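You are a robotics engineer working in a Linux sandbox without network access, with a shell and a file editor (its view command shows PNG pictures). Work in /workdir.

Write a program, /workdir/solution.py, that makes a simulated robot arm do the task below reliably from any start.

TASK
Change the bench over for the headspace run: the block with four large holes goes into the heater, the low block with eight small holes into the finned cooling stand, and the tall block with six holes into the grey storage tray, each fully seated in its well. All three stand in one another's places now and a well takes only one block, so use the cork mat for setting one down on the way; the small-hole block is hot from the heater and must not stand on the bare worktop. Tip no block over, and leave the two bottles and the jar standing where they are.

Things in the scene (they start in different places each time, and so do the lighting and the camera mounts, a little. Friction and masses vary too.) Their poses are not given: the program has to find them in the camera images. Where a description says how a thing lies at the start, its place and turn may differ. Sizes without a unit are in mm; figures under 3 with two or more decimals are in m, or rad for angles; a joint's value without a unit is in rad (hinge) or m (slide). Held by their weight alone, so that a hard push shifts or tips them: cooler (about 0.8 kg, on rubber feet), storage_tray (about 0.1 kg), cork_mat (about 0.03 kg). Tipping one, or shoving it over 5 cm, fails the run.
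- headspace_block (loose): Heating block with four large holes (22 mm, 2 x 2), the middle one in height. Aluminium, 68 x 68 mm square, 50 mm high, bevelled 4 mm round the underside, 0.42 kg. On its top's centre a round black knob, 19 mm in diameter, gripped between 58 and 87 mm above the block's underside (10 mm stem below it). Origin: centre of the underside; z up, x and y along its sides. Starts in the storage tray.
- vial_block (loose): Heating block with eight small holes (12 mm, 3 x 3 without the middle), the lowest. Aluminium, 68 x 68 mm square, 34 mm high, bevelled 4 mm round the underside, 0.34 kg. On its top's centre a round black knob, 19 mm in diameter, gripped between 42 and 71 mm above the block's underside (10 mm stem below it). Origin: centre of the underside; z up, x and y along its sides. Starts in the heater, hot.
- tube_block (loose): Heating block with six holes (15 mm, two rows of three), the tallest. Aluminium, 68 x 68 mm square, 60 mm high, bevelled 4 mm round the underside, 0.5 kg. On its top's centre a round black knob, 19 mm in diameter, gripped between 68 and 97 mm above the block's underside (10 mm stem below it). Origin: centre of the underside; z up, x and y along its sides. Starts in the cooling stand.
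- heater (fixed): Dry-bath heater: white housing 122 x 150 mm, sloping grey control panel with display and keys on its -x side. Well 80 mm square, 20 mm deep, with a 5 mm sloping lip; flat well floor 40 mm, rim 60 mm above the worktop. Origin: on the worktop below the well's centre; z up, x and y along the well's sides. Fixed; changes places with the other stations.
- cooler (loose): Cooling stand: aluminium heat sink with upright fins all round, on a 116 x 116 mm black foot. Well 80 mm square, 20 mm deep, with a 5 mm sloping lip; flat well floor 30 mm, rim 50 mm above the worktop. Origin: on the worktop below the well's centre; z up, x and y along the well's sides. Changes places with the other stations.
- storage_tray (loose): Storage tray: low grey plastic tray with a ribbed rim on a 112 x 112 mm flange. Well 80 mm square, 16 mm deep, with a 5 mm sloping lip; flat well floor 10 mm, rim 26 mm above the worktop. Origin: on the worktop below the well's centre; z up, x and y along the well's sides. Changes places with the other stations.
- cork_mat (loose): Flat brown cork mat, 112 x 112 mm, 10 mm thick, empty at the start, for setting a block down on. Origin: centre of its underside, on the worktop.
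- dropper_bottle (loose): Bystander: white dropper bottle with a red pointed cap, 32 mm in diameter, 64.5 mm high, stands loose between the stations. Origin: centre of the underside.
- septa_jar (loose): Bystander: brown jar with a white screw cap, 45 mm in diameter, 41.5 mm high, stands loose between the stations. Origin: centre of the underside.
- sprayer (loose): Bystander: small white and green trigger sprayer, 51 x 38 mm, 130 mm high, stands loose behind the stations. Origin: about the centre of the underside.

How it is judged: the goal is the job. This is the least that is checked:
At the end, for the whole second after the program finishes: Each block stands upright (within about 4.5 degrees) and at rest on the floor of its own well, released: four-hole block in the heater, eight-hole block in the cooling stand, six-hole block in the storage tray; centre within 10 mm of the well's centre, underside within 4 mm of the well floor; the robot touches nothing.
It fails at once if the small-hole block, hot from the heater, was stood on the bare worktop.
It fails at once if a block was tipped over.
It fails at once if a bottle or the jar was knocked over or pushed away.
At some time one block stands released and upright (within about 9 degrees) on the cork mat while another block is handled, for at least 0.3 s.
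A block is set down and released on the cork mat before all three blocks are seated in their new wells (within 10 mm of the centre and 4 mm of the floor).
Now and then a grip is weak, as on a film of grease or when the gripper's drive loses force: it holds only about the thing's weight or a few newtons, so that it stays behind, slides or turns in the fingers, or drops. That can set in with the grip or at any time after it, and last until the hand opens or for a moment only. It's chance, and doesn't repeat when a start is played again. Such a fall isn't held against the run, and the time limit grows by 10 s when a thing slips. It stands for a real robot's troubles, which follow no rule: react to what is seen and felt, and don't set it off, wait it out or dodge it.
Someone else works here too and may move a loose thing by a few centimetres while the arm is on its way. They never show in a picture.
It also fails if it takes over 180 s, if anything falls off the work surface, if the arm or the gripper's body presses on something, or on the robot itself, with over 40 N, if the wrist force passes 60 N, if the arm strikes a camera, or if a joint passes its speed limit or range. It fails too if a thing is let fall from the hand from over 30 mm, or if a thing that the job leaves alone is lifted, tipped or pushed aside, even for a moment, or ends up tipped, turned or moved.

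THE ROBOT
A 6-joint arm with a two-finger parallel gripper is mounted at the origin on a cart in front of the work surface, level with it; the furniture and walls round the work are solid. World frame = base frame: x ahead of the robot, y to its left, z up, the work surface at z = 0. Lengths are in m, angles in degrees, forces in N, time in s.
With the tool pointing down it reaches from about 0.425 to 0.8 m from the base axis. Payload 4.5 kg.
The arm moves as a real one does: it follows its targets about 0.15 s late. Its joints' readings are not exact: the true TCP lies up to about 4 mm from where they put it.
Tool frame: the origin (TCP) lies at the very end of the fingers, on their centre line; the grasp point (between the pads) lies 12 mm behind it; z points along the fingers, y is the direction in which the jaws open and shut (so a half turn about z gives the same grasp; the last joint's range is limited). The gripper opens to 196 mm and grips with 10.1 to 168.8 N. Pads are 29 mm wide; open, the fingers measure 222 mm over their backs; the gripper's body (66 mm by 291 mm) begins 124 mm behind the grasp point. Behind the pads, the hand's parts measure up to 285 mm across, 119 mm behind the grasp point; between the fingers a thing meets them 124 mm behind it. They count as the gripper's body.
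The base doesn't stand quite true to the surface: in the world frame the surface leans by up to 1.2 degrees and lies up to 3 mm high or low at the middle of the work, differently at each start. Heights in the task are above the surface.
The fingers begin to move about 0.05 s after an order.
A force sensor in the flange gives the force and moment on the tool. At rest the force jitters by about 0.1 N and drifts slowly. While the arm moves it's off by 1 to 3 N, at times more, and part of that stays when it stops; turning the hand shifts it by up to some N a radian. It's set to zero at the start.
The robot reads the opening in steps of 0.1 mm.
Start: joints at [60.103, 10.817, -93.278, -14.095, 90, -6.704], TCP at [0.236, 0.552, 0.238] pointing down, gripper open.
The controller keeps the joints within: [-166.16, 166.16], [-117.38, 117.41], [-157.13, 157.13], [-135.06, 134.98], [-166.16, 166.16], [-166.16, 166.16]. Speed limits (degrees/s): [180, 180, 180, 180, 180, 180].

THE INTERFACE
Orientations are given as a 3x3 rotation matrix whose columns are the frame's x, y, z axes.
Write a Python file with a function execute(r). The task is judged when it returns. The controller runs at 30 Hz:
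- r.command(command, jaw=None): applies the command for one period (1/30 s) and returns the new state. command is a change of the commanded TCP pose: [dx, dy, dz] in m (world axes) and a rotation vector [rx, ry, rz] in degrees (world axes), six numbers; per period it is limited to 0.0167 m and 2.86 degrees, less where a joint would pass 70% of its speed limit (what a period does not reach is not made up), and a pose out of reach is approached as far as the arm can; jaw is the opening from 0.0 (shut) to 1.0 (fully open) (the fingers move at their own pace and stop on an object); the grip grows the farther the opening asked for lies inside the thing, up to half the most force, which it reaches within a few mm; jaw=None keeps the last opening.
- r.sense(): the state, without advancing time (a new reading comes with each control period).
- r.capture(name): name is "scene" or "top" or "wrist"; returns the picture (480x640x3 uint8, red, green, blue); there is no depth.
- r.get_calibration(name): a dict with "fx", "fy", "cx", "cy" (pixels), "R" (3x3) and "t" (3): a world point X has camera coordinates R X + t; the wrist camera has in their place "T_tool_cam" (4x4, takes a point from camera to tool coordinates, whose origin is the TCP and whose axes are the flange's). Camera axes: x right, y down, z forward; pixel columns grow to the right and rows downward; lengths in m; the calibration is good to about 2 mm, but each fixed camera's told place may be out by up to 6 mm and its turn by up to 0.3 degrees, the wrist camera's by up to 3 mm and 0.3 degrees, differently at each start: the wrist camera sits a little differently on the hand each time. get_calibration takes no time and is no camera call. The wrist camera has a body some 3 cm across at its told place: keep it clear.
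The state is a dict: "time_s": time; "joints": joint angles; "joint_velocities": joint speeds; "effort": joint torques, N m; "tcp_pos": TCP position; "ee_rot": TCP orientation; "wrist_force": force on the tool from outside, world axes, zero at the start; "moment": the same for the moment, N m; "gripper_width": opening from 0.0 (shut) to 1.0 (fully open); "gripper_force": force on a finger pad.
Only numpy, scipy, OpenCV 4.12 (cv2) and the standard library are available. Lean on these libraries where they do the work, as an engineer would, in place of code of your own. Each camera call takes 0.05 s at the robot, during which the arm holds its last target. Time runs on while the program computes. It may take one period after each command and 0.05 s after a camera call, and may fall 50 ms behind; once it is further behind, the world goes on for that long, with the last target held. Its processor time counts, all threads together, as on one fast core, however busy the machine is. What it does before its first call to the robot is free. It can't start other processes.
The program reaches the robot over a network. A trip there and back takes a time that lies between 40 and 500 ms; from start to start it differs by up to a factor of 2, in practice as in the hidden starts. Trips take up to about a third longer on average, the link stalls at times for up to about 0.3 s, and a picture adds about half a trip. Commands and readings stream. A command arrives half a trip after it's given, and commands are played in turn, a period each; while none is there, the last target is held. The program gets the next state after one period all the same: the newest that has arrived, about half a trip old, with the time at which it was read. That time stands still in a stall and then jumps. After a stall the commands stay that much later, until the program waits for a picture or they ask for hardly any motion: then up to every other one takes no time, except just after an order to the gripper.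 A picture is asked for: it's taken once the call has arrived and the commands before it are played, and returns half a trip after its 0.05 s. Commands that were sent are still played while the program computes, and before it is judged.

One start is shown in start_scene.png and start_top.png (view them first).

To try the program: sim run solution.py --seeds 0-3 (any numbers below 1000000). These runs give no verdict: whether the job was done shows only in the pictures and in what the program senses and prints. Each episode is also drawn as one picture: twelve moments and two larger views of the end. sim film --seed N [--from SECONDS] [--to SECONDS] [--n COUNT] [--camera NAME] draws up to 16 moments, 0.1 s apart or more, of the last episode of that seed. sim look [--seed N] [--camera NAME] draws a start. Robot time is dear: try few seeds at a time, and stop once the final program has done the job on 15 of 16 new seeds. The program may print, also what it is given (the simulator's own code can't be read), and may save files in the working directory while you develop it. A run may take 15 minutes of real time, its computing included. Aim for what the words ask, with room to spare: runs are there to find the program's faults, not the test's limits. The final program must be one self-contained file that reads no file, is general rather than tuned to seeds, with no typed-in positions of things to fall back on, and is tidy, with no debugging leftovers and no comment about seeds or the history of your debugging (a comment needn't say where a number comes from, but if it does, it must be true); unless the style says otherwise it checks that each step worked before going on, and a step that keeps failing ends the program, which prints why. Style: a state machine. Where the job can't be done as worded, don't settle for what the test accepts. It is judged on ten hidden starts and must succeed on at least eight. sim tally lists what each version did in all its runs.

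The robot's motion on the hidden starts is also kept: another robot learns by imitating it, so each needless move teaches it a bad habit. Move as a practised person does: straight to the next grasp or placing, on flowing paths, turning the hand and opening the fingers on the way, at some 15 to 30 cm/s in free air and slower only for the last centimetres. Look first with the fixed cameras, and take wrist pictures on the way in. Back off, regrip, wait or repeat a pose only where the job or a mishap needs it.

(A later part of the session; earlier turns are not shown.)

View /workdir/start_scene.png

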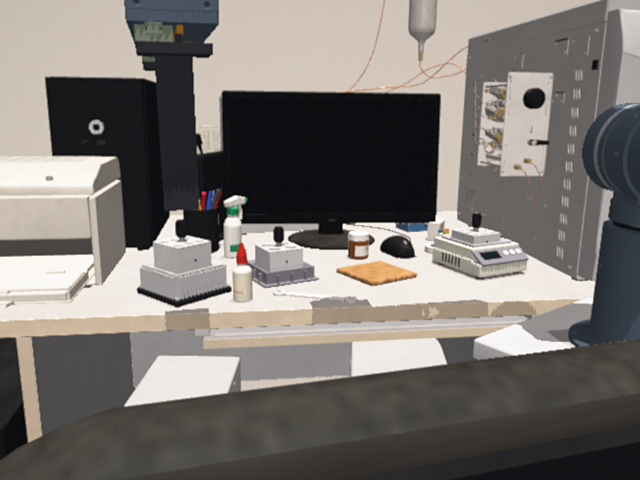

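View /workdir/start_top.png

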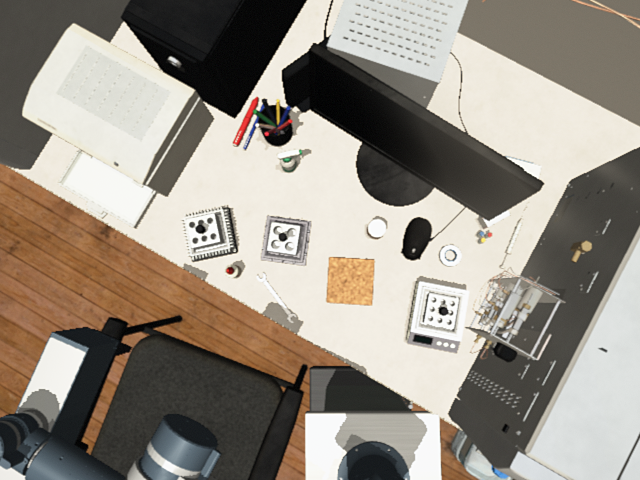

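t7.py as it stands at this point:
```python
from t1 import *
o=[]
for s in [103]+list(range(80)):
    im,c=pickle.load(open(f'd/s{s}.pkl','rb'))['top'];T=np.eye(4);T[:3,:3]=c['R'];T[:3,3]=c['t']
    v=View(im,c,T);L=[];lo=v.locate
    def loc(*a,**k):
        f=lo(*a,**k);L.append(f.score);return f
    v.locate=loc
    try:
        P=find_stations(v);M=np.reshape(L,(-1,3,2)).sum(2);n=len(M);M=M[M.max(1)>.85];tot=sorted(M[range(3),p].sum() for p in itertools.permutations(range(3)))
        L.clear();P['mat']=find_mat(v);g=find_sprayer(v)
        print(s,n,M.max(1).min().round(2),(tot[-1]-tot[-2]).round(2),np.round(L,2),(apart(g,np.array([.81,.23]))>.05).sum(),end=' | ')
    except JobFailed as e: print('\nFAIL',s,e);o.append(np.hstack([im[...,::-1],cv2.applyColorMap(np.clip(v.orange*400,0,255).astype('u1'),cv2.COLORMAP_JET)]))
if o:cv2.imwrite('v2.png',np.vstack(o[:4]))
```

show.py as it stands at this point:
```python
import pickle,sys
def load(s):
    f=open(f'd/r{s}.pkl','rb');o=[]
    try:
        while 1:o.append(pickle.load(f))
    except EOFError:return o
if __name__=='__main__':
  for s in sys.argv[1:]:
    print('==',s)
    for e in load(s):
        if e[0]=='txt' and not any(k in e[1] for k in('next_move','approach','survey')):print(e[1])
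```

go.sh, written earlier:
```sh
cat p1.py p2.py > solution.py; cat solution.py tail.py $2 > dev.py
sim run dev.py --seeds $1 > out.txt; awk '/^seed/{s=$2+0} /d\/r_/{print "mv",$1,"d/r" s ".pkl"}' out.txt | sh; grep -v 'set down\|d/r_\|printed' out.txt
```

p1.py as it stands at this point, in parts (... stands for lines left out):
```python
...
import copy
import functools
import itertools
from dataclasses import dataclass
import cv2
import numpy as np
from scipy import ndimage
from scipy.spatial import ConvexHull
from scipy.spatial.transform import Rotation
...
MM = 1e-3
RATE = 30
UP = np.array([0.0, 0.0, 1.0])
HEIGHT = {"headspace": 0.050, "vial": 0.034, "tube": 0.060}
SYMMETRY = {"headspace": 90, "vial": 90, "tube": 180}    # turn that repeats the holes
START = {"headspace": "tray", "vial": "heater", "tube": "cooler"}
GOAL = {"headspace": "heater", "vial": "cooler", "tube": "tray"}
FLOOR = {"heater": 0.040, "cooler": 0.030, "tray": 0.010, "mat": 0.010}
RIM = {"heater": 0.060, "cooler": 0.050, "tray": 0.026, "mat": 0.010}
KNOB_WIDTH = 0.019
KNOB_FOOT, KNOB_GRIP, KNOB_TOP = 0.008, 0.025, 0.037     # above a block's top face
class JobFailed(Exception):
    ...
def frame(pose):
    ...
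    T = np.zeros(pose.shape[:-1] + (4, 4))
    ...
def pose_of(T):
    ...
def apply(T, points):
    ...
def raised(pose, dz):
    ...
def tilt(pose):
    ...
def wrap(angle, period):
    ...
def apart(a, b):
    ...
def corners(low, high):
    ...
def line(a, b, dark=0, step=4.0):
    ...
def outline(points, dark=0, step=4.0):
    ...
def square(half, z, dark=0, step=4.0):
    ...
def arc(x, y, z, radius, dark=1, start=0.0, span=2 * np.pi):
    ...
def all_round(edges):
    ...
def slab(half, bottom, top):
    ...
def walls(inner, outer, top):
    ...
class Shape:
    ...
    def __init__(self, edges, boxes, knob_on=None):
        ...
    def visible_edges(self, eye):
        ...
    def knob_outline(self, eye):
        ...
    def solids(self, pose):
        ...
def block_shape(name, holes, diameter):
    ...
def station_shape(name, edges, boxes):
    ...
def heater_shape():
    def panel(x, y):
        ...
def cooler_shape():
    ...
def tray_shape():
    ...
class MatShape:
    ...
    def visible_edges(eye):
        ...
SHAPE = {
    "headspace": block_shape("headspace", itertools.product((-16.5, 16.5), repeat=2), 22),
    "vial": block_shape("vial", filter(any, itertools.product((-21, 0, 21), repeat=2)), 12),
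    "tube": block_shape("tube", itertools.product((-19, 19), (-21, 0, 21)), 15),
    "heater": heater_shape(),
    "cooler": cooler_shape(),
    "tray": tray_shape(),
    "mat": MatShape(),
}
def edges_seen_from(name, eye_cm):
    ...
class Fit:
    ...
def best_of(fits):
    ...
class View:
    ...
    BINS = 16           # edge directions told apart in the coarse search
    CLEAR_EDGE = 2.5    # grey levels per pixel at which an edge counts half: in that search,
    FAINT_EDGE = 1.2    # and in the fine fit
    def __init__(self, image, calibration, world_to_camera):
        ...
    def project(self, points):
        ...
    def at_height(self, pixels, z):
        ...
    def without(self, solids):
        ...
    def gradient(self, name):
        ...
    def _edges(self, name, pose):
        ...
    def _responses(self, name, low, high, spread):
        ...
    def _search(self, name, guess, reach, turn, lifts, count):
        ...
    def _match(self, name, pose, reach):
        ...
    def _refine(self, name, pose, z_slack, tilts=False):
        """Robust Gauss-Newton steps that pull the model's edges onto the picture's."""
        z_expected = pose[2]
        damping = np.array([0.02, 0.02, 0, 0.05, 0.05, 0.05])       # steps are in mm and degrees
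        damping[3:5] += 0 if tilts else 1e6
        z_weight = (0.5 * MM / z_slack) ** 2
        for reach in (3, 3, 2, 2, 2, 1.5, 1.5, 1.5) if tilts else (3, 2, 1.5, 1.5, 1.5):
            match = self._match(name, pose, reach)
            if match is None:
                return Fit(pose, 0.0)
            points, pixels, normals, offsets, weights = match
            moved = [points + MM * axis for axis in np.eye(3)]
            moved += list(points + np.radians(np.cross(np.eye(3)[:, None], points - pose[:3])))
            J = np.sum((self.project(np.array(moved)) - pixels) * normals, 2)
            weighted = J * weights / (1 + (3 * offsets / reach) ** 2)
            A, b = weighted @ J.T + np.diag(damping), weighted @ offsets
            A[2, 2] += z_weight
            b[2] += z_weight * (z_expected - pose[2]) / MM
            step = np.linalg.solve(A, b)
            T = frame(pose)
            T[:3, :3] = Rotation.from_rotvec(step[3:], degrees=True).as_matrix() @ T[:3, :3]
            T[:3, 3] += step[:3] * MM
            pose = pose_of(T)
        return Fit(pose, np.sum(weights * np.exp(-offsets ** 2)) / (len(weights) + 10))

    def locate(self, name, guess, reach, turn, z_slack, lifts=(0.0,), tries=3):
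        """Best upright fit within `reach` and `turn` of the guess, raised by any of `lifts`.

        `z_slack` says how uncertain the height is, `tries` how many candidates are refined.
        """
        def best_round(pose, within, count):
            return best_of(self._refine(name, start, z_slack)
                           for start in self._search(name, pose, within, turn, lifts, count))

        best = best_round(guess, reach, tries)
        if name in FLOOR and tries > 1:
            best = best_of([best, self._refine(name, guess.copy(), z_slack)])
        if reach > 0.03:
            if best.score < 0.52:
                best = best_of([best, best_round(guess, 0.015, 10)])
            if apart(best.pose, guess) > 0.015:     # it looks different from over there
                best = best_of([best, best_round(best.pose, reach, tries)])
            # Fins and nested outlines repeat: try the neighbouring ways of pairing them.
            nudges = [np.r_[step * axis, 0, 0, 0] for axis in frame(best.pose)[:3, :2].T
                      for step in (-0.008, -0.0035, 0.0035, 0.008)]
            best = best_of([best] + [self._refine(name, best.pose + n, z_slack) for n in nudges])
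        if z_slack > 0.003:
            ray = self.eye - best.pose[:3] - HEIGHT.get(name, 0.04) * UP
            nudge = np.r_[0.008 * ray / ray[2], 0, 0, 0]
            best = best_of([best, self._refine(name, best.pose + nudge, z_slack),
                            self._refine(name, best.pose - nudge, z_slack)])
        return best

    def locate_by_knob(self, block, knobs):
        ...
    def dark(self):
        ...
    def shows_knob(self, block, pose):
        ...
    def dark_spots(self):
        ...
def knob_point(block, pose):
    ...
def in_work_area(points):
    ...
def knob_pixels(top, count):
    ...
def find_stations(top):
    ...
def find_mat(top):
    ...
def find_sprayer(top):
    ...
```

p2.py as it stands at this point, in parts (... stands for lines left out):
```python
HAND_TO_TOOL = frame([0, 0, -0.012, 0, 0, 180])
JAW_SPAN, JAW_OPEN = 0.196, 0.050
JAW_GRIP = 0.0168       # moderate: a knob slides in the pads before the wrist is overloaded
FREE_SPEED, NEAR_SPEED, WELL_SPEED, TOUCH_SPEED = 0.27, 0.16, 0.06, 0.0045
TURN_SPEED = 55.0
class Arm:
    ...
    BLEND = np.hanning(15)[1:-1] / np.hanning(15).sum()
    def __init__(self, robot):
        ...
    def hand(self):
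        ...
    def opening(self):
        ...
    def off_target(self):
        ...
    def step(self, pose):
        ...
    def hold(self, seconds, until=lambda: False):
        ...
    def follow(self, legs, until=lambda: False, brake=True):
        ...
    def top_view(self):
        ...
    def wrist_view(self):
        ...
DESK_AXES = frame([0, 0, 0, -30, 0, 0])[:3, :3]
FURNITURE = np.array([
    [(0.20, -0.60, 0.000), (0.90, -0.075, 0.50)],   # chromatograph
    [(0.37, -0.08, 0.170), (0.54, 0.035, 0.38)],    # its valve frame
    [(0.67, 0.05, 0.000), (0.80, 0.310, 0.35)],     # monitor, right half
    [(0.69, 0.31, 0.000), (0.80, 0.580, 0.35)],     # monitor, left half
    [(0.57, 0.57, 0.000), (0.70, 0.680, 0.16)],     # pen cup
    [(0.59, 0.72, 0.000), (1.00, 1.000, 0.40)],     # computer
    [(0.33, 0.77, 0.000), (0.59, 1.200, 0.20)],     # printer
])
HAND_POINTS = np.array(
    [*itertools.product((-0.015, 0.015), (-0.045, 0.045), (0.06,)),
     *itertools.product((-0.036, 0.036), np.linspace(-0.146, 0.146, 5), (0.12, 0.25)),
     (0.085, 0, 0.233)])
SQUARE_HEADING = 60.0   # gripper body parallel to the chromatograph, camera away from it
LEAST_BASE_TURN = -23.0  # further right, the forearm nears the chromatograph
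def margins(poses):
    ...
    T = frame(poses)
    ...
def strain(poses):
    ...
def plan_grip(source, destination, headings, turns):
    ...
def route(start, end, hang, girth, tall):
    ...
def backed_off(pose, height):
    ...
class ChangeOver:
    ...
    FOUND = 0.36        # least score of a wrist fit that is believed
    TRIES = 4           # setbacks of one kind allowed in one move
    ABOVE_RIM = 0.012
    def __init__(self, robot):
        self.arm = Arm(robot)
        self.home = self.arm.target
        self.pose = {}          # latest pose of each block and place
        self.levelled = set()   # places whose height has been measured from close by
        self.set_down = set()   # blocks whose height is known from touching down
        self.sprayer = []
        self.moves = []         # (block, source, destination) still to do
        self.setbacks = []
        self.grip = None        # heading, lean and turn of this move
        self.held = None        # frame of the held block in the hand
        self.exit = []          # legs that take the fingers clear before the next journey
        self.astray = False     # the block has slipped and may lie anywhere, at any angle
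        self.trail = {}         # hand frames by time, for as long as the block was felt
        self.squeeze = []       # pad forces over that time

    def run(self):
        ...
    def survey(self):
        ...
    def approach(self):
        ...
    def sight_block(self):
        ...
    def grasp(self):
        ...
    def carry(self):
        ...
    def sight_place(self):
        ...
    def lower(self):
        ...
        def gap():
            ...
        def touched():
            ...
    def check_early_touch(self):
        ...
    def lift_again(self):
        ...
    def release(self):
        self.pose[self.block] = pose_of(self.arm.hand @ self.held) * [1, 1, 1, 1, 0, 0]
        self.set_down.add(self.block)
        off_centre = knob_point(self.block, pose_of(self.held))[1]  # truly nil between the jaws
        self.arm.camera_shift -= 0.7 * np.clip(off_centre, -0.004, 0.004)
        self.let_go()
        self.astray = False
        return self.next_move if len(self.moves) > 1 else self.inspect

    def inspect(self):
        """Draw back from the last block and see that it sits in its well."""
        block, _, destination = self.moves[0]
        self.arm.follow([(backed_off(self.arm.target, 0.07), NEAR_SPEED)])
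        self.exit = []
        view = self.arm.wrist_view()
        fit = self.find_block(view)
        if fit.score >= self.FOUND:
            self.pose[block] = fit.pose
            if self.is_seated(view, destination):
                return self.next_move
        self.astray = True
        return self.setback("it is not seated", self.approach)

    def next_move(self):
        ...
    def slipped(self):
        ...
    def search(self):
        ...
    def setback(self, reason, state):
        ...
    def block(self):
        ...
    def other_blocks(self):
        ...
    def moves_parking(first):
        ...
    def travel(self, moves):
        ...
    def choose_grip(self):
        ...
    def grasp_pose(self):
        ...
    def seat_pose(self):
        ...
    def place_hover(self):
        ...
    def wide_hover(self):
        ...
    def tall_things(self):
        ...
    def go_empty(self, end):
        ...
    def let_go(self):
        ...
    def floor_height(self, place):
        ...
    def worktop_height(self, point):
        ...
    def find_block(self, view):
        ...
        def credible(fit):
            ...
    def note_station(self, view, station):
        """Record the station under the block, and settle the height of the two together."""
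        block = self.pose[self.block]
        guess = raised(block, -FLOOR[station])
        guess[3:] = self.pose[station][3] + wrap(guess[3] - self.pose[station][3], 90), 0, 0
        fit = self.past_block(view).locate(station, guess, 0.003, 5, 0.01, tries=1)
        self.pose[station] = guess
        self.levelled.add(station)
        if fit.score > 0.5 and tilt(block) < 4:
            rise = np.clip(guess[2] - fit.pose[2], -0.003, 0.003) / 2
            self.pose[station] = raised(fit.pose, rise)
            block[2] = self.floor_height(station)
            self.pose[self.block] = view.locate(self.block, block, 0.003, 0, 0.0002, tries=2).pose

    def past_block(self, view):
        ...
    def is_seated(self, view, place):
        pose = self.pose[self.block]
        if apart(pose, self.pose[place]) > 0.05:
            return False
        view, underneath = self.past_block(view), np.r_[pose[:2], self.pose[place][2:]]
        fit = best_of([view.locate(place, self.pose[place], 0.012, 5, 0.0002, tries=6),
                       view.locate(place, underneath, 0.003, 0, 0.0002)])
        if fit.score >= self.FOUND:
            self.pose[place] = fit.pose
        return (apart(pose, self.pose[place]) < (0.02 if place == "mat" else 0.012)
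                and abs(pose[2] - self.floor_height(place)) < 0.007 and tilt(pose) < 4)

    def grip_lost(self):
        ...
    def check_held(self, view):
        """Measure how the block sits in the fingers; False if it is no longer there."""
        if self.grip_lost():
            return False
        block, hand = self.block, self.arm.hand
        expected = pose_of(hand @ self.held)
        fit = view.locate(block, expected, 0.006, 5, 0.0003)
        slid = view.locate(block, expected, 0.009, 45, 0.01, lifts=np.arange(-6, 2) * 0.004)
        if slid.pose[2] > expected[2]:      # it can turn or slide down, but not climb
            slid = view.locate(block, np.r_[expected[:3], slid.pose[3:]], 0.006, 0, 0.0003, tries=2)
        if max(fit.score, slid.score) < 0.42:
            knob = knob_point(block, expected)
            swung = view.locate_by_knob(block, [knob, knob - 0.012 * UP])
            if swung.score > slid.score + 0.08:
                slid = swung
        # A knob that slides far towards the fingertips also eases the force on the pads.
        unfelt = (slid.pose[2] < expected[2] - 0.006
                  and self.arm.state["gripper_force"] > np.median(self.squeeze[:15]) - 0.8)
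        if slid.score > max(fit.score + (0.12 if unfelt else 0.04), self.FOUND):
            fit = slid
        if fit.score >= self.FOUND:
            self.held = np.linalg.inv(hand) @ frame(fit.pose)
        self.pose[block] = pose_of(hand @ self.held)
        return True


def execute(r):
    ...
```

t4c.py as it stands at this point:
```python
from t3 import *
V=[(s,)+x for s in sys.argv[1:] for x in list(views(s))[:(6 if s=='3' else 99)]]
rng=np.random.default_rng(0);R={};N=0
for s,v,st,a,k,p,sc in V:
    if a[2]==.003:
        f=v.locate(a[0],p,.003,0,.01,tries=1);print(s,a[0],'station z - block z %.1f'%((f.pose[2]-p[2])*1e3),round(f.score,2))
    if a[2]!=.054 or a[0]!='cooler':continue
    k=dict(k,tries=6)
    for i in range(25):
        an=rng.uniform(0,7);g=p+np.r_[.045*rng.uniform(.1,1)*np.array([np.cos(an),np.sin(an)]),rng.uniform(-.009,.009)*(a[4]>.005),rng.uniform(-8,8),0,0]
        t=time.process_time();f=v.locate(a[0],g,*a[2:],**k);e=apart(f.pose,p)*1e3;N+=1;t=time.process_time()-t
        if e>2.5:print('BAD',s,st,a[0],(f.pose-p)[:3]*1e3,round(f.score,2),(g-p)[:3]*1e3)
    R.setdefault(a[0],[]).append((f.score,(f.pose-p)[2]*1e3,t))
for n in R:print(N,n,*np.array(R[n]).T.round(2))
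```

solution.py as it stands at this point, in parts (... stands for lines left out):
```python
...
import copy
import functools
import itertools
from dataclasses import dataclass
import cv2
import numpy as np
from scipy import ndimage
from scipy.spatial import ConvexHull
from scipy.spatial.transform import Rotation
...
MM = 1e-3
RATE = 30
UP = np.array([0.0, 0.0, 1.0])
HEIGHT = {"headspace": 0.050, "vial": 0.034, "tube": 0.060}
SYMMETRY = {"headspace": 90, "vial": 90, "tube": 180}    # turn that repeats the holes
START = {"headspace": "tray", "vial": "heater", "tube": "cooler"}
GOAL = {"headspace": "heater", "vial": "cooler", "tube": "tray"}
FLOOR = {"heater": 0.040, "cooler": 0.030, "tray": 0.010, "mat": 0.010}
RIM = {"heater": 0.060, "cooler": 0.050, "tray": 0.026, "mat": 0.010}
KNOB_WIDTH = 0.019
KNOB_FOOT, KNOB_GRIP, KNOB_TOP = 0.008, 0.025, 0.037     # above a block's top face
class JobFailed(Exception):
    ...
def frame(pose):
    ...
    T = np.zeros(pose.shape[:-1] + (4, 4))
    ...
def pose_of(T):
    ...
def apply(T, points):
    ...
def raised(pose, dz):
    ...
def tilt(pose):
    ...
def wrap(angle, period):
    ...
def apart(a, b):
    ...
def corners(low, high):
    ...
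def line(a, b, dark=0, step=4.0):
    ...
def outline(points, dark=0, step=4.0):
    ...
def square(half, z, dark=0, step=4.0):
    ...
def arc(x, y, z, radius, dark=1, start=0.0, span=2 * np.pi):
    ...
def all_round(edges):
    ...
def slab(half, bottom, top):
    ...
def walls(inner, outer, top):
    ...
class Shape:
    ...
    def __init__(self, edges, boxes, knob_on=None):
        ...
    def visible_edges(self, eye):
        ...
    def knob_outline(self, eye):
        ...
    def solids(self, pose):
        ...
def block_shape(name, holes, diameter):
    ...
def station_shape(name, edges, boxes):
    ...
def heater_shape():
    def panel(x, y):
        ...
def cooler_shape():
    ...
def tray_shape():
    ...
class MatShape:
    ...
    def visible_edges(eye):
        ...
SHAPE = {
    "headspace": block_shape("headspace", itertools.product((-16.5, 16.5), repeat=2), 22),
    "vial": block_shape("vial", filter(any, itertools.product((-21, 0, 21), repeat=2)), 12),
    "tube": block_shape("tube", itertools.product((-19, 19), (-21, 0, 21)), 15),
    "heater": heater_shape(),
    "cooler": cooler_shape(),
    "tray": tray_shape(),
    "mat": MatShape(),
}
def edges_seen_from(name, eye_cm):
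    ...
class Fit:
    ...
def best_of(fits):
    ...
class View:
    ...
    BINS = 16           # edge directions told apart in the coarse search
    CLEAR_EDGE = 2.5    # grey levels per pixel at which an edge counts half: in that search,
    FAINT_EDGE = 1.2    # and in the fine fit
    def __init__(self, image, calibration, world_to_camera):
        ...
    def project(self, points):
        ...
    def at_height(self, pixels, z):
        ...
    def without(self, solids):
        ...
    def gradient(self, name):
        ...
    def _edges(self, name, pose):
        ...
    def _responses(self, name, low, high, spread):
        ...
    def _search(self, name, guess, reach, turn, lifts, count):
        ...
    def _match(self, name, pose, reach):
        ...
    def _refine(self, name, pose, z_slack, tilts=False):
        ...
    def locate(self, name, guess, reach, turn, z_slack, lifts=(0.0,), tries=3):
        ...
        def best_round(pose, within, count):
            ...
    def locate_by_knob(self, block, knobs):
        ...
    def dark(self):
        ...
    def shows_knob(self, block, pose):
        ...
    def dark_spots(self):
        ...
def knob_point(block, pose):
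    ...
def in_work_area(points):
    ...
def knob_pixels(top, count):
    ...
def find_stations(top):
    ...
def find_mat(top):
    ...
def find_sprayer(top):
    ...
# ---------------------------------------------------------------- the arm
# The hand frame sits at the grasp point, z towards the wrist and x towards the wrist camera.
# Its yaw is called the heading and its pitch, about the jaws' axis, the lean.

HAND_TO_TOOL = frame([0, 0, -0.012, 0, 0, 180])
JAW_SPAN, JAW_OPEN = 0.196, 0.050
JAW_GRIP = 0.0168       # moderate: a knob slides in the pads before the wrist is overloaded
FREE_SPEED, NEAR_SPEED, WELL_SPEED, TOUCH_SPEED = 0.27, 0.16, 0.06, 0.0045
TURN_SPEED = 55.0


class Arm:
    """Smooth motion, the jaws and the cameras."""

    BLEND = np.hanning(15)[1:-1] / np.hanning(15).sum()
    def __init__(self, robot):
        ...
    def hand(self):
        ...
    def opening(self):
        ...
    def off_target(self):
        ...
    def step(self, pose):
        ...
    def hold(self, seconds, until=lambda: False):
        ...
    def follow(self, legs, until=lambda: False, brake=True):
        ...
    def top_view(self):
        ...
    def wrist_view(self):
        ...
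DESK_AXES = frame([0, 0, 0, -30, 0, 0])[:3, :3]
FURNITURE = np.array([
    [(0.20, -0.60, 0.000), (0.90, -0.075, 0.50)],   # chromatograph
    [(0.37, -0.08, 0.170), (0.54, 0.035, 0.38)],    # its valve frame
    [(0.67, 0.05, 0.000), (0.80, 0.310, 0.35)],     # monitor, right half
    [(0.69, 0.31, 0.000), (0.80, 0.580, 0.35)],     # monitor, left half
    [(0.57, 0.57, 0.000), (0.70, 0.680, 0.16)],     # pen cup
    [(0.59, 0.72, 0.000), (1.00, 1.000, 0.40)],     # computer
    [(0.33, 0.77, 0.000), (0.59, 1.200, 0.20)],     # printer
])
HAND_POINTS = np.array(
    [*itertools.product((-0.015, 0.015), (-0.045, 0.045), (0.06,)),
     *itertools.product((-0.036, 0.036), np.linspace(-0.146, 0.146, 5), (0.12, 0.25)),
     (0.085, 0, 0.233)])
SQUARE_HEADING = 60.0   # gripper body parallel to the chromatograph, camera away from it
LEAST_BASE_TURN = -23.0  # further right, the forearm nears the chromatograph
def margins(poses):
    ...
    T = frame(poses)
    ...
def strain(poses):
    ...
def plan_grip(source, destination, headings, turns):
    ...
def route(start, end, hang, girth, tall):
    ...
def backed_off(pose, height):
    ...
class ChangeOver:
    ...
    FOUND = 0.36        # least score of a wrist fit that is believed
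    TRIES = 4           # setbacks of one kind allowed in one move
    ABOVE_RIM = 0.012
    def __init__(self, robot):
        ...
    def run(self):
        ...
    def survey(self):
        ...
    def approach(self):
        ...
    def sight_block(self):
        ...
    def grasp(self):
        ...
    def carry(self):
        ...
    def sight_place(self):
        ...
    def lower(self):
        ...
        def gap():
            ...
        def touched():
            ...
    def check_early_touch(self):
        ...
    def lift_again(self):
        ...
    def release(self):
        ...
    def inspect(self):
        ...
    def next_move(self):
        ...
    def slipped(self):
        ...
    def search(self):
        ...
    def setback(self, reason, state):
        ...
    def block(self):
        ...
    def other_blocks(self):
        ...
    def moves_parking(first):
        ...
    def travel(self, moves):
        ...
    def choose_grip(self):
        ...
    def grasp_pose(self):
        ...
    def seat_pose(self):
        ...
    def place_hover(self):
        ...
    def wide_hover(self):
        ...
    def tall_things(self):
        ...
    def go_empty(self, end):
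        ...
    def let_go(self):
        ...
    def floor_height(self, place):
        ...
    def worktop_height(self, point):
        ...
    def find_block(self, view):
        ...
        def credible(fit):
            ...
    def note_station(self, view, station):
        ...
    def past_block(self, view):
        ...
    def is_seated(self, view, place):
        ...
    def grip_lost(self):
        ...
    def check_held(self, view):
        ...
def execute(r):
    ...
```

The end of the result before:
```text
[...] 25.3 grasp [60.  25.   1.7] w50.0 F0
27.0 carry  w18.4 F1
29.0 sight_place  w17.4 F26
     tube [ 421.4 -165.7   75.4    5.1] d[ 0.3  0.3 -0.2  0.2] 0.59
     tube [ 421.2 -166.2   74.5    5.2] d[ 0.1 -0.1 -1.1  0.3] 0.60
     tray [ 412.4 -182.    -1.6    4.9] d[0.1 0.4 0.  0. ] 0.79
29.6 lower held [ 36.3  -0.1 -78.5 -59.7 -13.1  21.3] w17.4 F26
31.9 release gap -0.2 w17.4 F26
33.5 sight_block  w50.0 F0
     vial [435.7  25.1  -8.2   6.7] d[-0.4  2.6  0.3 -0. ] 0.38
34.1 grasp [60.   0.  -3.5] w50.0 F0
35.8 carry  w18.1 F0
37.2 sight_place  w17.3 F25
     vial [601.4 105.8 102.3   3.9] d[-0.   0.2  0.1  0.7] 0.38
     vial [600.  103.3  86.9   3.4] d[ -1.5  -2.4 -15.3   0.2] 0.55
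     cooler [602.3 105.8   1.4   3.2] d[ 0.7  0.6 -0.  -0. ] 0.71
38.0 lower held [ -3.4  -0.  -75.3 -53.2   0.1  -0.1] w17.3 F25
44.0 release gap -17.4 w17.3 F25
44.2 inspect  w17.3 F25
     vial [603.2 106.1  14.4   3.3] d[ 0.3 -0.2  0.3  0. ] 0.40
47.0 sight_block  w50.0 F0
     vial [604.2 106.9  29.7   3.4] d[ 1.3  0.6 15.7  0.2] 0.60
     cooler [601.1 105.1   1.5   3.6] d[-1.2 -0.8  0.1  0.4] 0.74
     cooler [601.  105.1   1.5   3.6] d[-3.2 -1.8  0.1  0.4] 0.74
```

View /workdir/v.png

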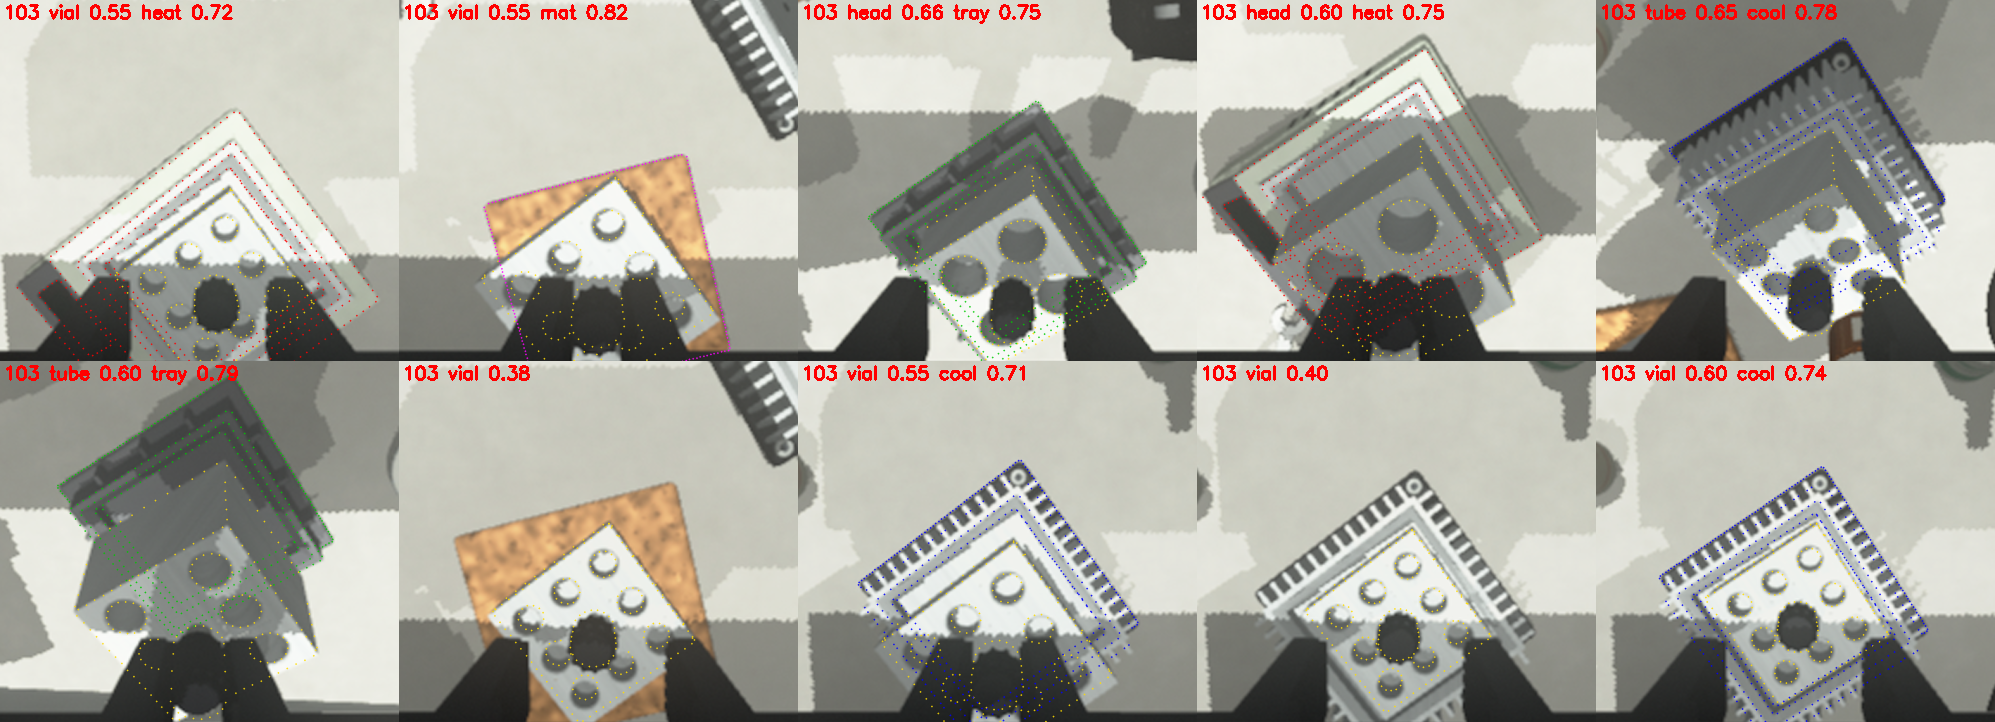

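```bash
cd /workdir; python3 - <<'E'
s=open('p1.py').read()
s=s.replace('''        return Fit(pose, np.sum(weights * np.exp(-offsets ** 2)) / (len(weights) + 10))
''','''        found, sought = np.sum(weights * np.exp(-offsets ** 2)), len(weights) + 10
        if name in FLOOR:   # a place that is mostly covered should not win on a few edges
            covered = 0.3 * (len(self._edges(name, pose)[0]) - len(weights))
            found, sought = found + 0.3 * covered, sought + covered
        return Fit(pose, found / sought)
''').replace('''            if best.score < 0.52:
''','''            if best.score < 0.52 or apart(best.pose, guess) > 0.008:
''')
open('p1.py','w').write(s)
s=open('p2.py').read()
a=s.index("        if slid.pose[2] > expected[2]:");b=s.index("        if fit.score >= self.FOUND:\n            self.held")
s=s[:a]+'''        doubtful = max(fit.score, slid.score) < 0.42
        # A knob cannot climb, and one that slides far also eases the force on the pads.
        eased = self.arm.state["gripper_force"] < np.median(self.squeeze[:12]) - 0.8
        if not 0 < expected[2] - slid.pose[2] < (0.03 if eased else 0.005):
            slid = view.locate(block, np.r_[expected[:3], slid.pose[3:]], 0.006, 0, 0.0003, tries=2)
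        if doubtful:
            knob = knob_point(block, expected)
            swung = view.locate_by_knob(block, [knob, knob - 0.012 * UP])
            if swung.score > 0.5 and tilt(swung.pose) > 6:
                slid = swung
        if slid.score > max(fit.score + 0.04, self.FOUND):
            fit = slid
'''+s[b:]
s=s.replace('''        self.set_down.add(self.block)
''','''        if abs(self.pose[self.block][2] - self.floor_height(self.moves[0][2])) < 0.004:
            self.set_down.add(self.block)
        else:
            self.set_down.discard(self.block)
''').replace("# blocks whose height is known from touching down","# blocks on whose height sight and touch agree").replace("fit.score > 0.5 and tilt(block)","fit.score > 0.45 and tilt(block)")
open('p2.py','w').write(s)
E
export OPENBLAS_NUM_THREADS=1; sed -i "s/a\[0\]!='cooler'/a[0] not in FLOOR/; s/range(25)/range(12)/" t4c.py; (python3 t4c.py 3 4 5 6 10 103 |grep -v 'station z'| cut -c1-90)& (python3 t7.py | grep -c FAIL)& python3 t4c.py 11 12 13 16 107 303 403 20|grep -v 'station z'| cut -c1-90; wait; sh go.sh 103; python3 show.py 103 | grep gap
```

```text
0
BAD 6 sight_place heater [-0.069  4.28   0.405] 0.56 [33.676  1.457  0.   ]
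BAD 6 sight_place heater [-0.076  4.276  0.349] 0.56 [11.892  0.55   0.   ]
252 mat [0.73 0.75 0.7  0.75 0.73 0.71] [ 0.09  0.08 -0.34  0.13  0.18 -0.02] [0.19 0.27 0
252 heater [0.68 0.67 0.65 0.63 0.67] [ 0.21 -0.75  0.66 -0.01 -0.12] [0.33 0.23 0.25 0.1 
252 tray [0.7  0.6  0.59 0.73 0.72] [0.04 0.19 0.32 0.11 0.  ] [0.32 0.15 0.23 0.28 0.1 ]
252 cooler [0.65 0.62 0.61 0.73 0.66] [ 0.09 -0.07  0.54  0.12  0.05] [0.24 0.21 0.23 0.22
BAD 16 sight_place heater [ 0.648 10.374 -0.098] 0.48 [ 6.892 14.882  0.   ]
BAD 403 sight_place heater [-0.735  3.93  -0.039] 0.57 [-30.101  28.88    0.   ]
432 mat [0.74 0.73 0.73 0.59 0.71 0.75 0.75 0.75 0.72] [-0.17  0.23  0.21 -0.02  0.21 -0.0
432 cooler [0.63 0.71 0.61 0.61 0.6  0.66 0.68 0.62 0.51] [0.74 0.36 0.08 0.11 0.21 0.19 0
432 heater [0.58 0.62 0.68 0.7  0.64 0.67 0.67 0.7  0.57] [-0.23 -0.36  0.05 -0.46 -0.11  
432 tray [0.63 0.64 0.61 0.62 0.59 0.76 0.69 0.8  0.63] [ 0.06  0.1   0.06  0.17  0.06 -0.
seed 103: ran (41.74 s, 2.03 s of it while the program computed)
  peaks (forces smoothed over 0.04 s; joint_speed as a share of its limit): {'wrist_N': 23.41, 'joint_speed': 0.33}
    All three blocks are seated in their new wells.
seed 103 drawn, picture: /workdir/pics/film_144_103.png
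1 run
10.9 release gap -2.5 w17.3 F25
20.4 release gap 4.4 w17.4 F25
29.4 release gap 0.2 w17.4 F26
38.6 release gap -3.9 w17.3 F25
```

```bash
cd /workdir; python3 - <<'E'
s=open('p2.py').read()
s=s.replace('''        eased = self.arm.state["gripper_force"] < np.median(self.squeeze[:12]) - 0.8
''','''        full_force = max(np.median(self.squeeze[:12]), LEAST_GRIP_FORCE)
        eased = self.arm.state["gripper_force"] < full_force - 0.8
''').replace("FREE_SPEED, NEAR","LEAST_GRIP_FORCE = 22.0  # N on a pad at that opening, with the whole knob between the pads\nFREE_SPEED, NEAR",1)
open('p2.py','w').write(s)
E
cat p1.py p2.py > solution.py; awk 'length>100' solution.py; sim run solution.py --seeds 500-507 | tee f1.txt | grep -v 'set down\|printed\|drawn'
```

```text
seed 500: ran (44.6 s, 1.38 s of it while the program computed)
  peaks (forces smoothed over 0.04 s; joint_speed as a share of its limit): {'wrist_N': 11.2, 'joint_speed': 0.34}
    tube block: it slipped from the fingers
    All three blocks are seated in their new wells.
seed 501: ran (38.13 s, 1.72 s of it while the program computed)
  peaks (forces smoothed over 0.04 s; joint_speed as a share of its limit): {'wrist_N': 11.78, 'joint_speed': 0.28}
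    All three blocks are seated in their new wells.
seed 502: ran (40.19 s, 1.29 s of it while the program computed)
  peaks (forces smoothed over 0.04 s; joint_speed as a share of its limit): {'wrist_N': 19.99, 'joint_speed': 0.35}
    All three blocks are seated in their new wells.
seed 503: ran (39.0 s, 1.57 s of it while the program computed)
  peaks (forces smoothed over 0.04 s; joint_speed as a share of its limit): {'wrist_N': 12.39, 'joint_speed': 0.29}
    All three blocks are seated in their new wells.
seed 504: ran (35.98 s, 1.47 s of it while the program computed)
  peaks (forces smoothed over 0.04 s; joint_speed as a share of its limit): {'wrist_N': 11.46, 'joint_speed': 0.3}
    All three blocks are seated in their new wells.
seed 505: ran (45.75 s, 1.75 s of it while the program computed)
  peaks (forces smoothed over 0.04 s; joint_speed as a share of its limit): {'wrist_N': 13.39, 'joint_speed': 0.3}
    headspace block: it slipped from the fingers
    vial block: it slipped from the fingers
    All three blocks are seated in their new wells.
seed 506: ran (45.4 s, 1.63 s of it while the program computed)
  peaks (forces smoothed over 0.04 s; joint_speed as a share of its limit): {'wrist_N': 13.36, 'joint_speed': 0.38}
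    vial block: it slipped from the fingers
    vial block: it slipped from the fingers
    All three blocks are seated in their new wells.
seed 507: ran (38.68 s, 1.39 s of it while the program computed)
  peaks (forces smoothed over 0.04 s; joint_speed as a share of its limit): {'wrist_N': 17.37, 'joint_speed': 0.44}
    All three blocks are seated in their new wells.
8 run
```

```bash
cd /workdir; sim run solution.py --seeds 508-515 | tee f2.txt | grep -v 'set down\|printed\|drawn'; python3 - <<'E'
import cv2,numpy as np,re
F=re.findall(r'/workdir/pics/\S+',open('f1.txt').read()+open('f2.txt').read());o=[]
for f in F:
    im=cv2.resize(cv2.imread(f)[810:1040,760:1090],None,fx=1.5,fy=1.5,interpolation=cv2.INTER_CUBIC)
    w=cv2.resize(cv2.imread(f)[790:945,52:547],(495,155))
    im=np.vstack([im,w]);cv2.putText(im,f[-7:-4],(3,22),0,.8,(0,0,255),2);o.append(im)
cv2.imwrite('v.png',np.vstack([np.hstack(o[i:i+4]) for i in range(0,16,4)]))
E
sim tally | tail -8
```

View /workdir/v.png

```text
seed 508: ran (41.02 s, 1.79 s of it while the program computed)
  peaks (forces smoothed over 0.04 s; joint_speed as a share of its limit): {'wrist_N': 17.57, 'joint_speed': 0.37}
    All three blocks are seated in their new wells.
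seed 509: ran (36.66 s, 1.47 s of it while the program computed)
  peaks (forces smoothed over 0.04 s; joint_speed as a share of its limit): {'wrist_N': 13.09, 'joint_speed': 0.32}
    All three blocks are seated in their new wells.
seed 510: ran (37.46 s, 1.46 s of it while the program computed)
  peaks (forces smoothed over 0.04 s; joint_speed as a share of its limit): {'wrist_N': 18.05, 'joint_speed': 0.3}
    All three blocks are seated in their new wells.
seed 511: ran (39.88 s, 1.52 s of it while the program computed)
  peaks (forces smoothed over 0.04 s; joint_speed as a share of its limit): {'wrist_N': 13.01, 'joint_speed': 0.36}
    All three blocks are seated in their new wells.
seed 512: ran (53.39 s, 1.62 s of it while the program computed)
  peaks (forces smoothed over 0.04 s; joint_speed as a share of its limit): {'wrist_N': 21.15, 'joint_speed': 0.37}
    headspace block: it slipped from the fingers
    headspace block: it slipped from the fingers
    All three blocks are seated in their new wells.
seed 513: ran (42.2 s, 1.38 s of it while the program computed)
  peaks (forces smoothed over 0.04 s; joint_speed as a share of its limit): {'wrist_N': 15.04, 'joint_speed': 0.28}
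    vial block: it slipped from the fingers
    All three blocks are seated in their new wells.
seed 514: ran (39.65 s, 1.63 s of it while the program computed)
  peaks (forces smoothed over 0.04 s; joint_speed as a share of its limit): {'wrist_N': 15.91, 'joint_speed': 0.25}
    All three blocks are seated in their new wells.
seed 515: ran (43.9 s, 1.57 s of it while the program computed)
  peaks (forces smoothed over 0.04 s; joint_speed as a share of its limit): {'wrist_N': 19.44, 'joint_speed': 0.39}
    All three blocks are seated in their new wells.
8 run
version 15, solution.py: 8 runs, on seeds 200-207; peak wrist force 21 N, highest fall 0 mm, largest shift of a thing to be left alone 0 mm
version 16, solution.py: 8 runs, on seeds 300-307; peak wrist force 24 N, highest fall 0 mm, largest shift of a thing to be left alone 0 mm
version 17, dev.py: 1 runs, on seeds 303; peak wrist force 22 N, highest fall 0 mm, largest shift of a thing to be left alone 0 mm
version 18, solution.py: 8 runs, on seeds 400-407; peak wrist force 46 N, highest fall 0 mm, largest shift of a thing to be left alone 0 mm
version 19, dev.py: 1 runs, on seeds 403; peak wrist force 6 N, highest fall 0 mm, largest shift of a thing to be left alone 0 mm
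version 20, dev.py: 2 runs, on seeds 103,403; peak wrist force 25 N, highest fall 0 mm, largest shift of a thing to be left alone 0 mm
version 21, dev.py: 1 runs, on seeds 103; peak wrist force 23 N, highest fall 0 mm, largest shift of a thing to be left alone 0 mm
version 22, solution.py as it stands: 16 runs, on seeds 500-515; peak wrist force 21 N, highest fall 0 mm, largest shift of a thing to be left alone 0 mm
```

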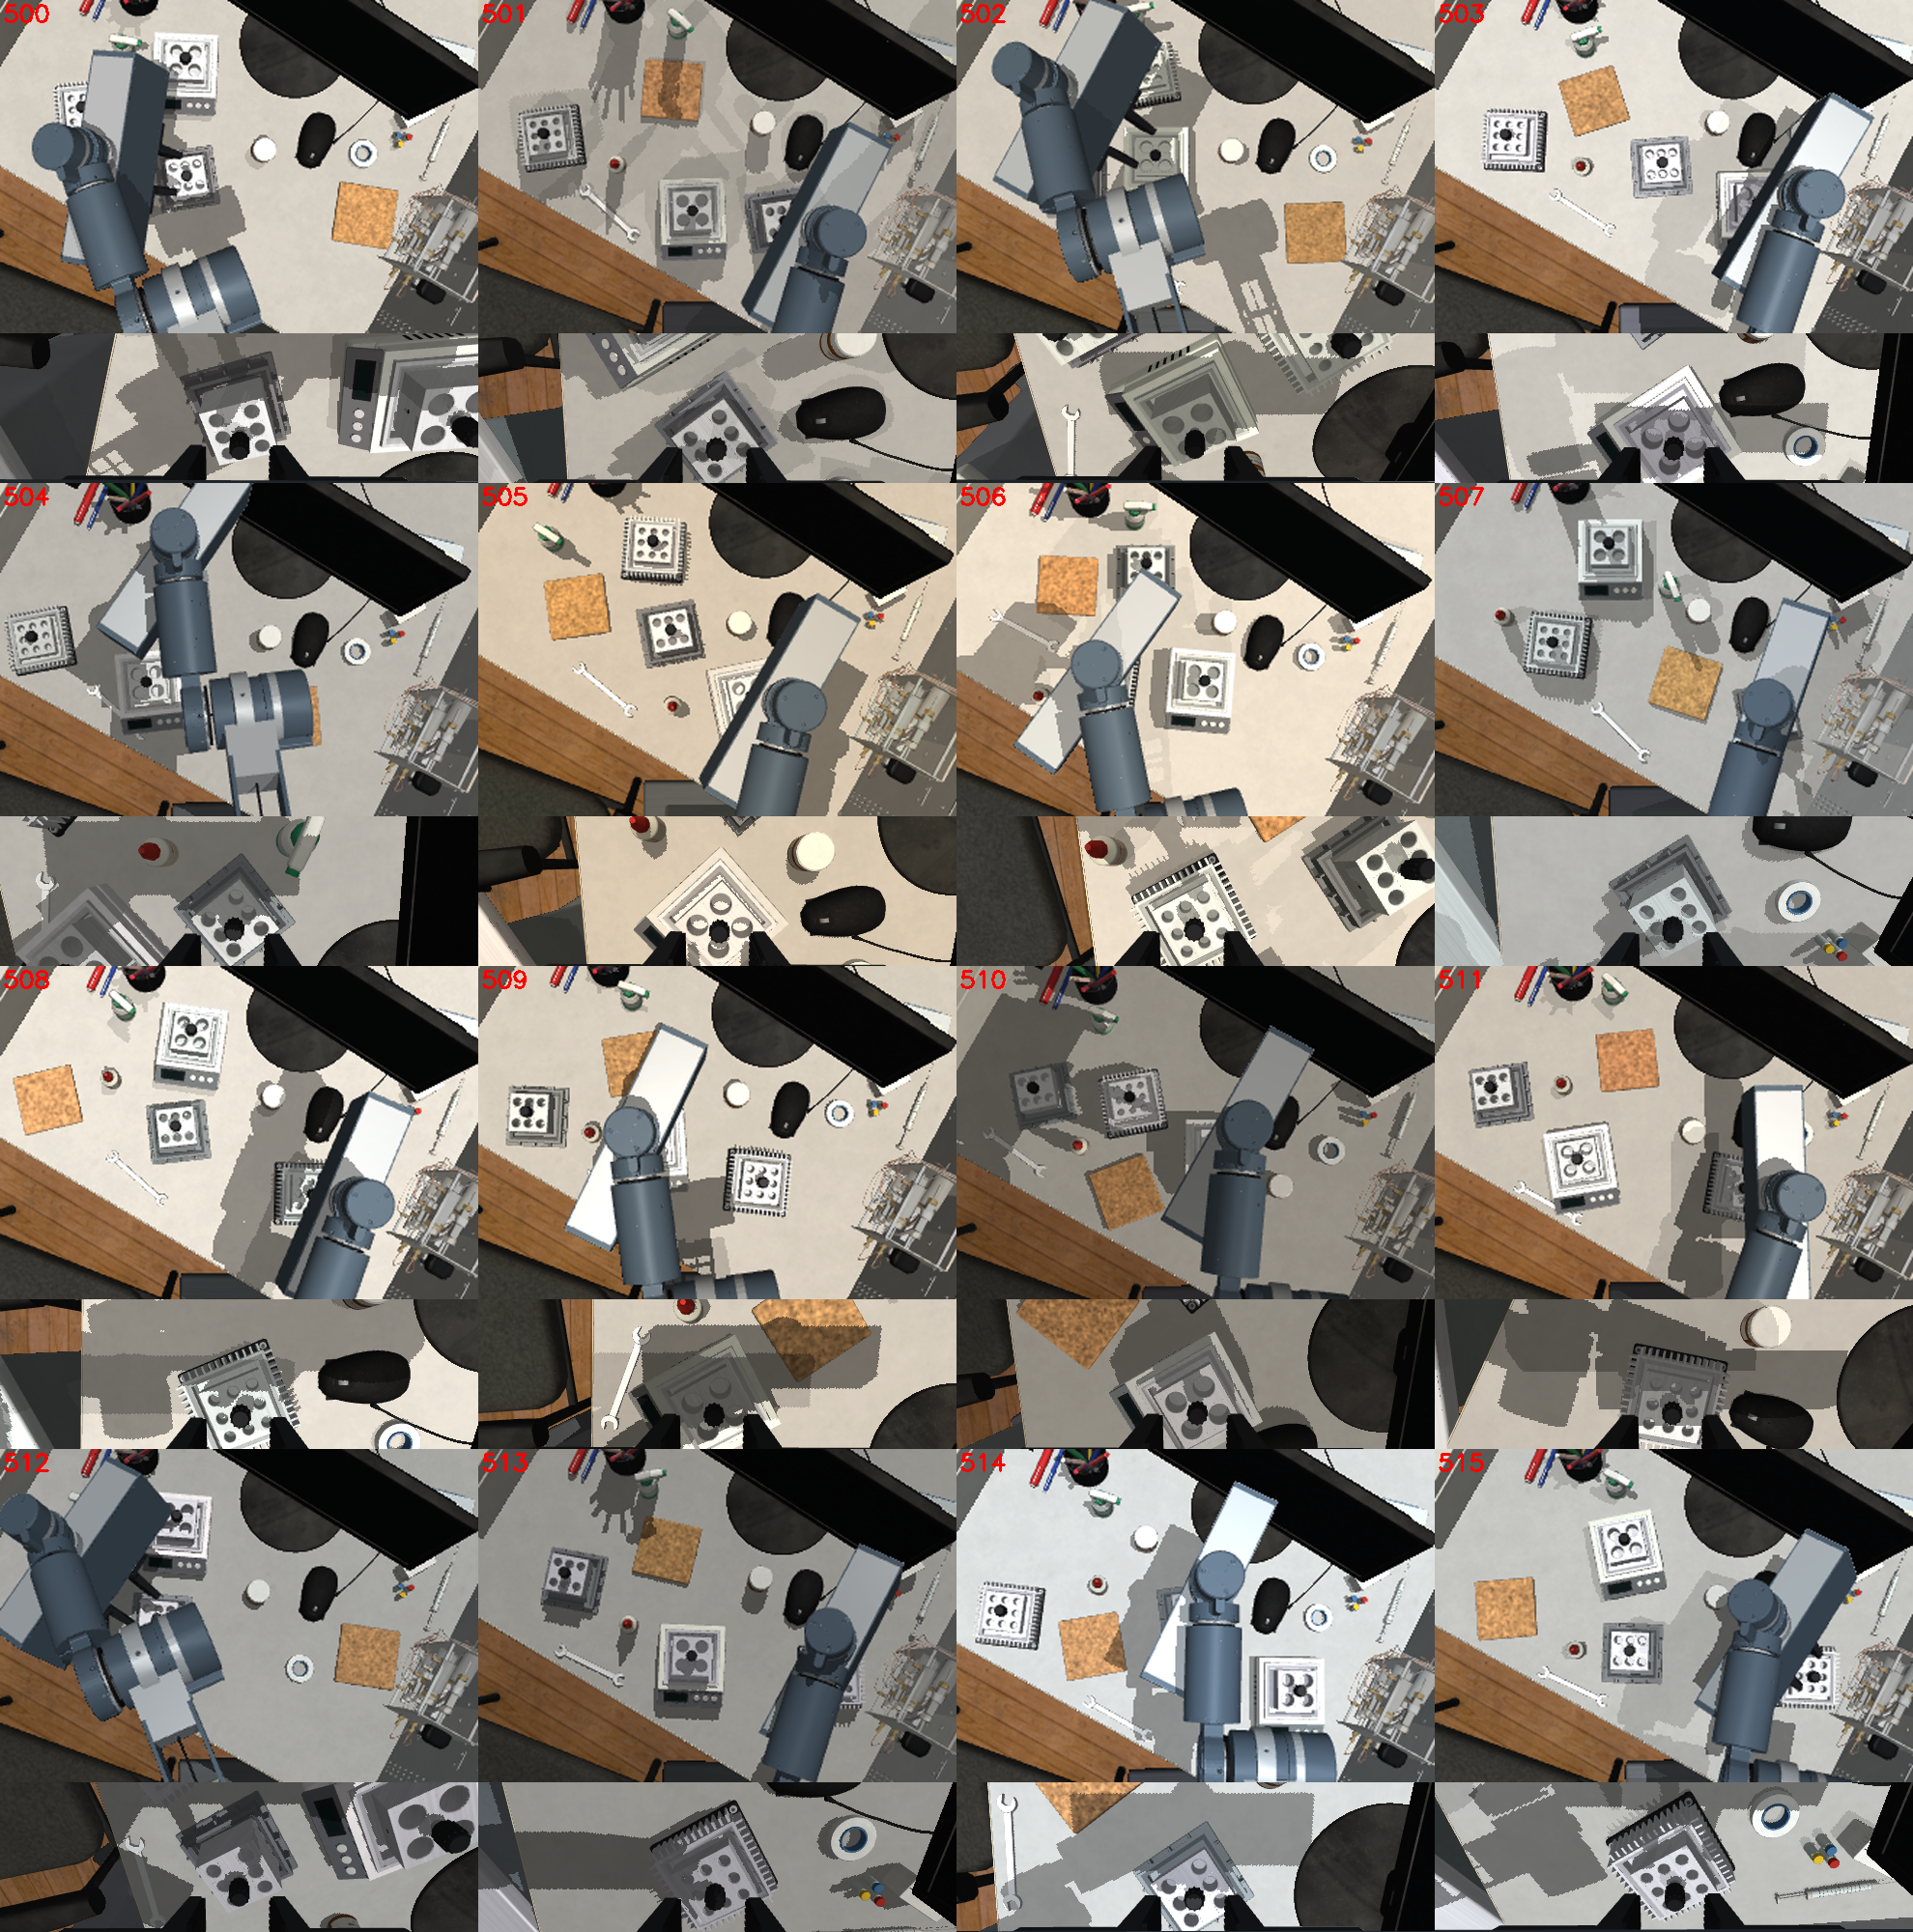

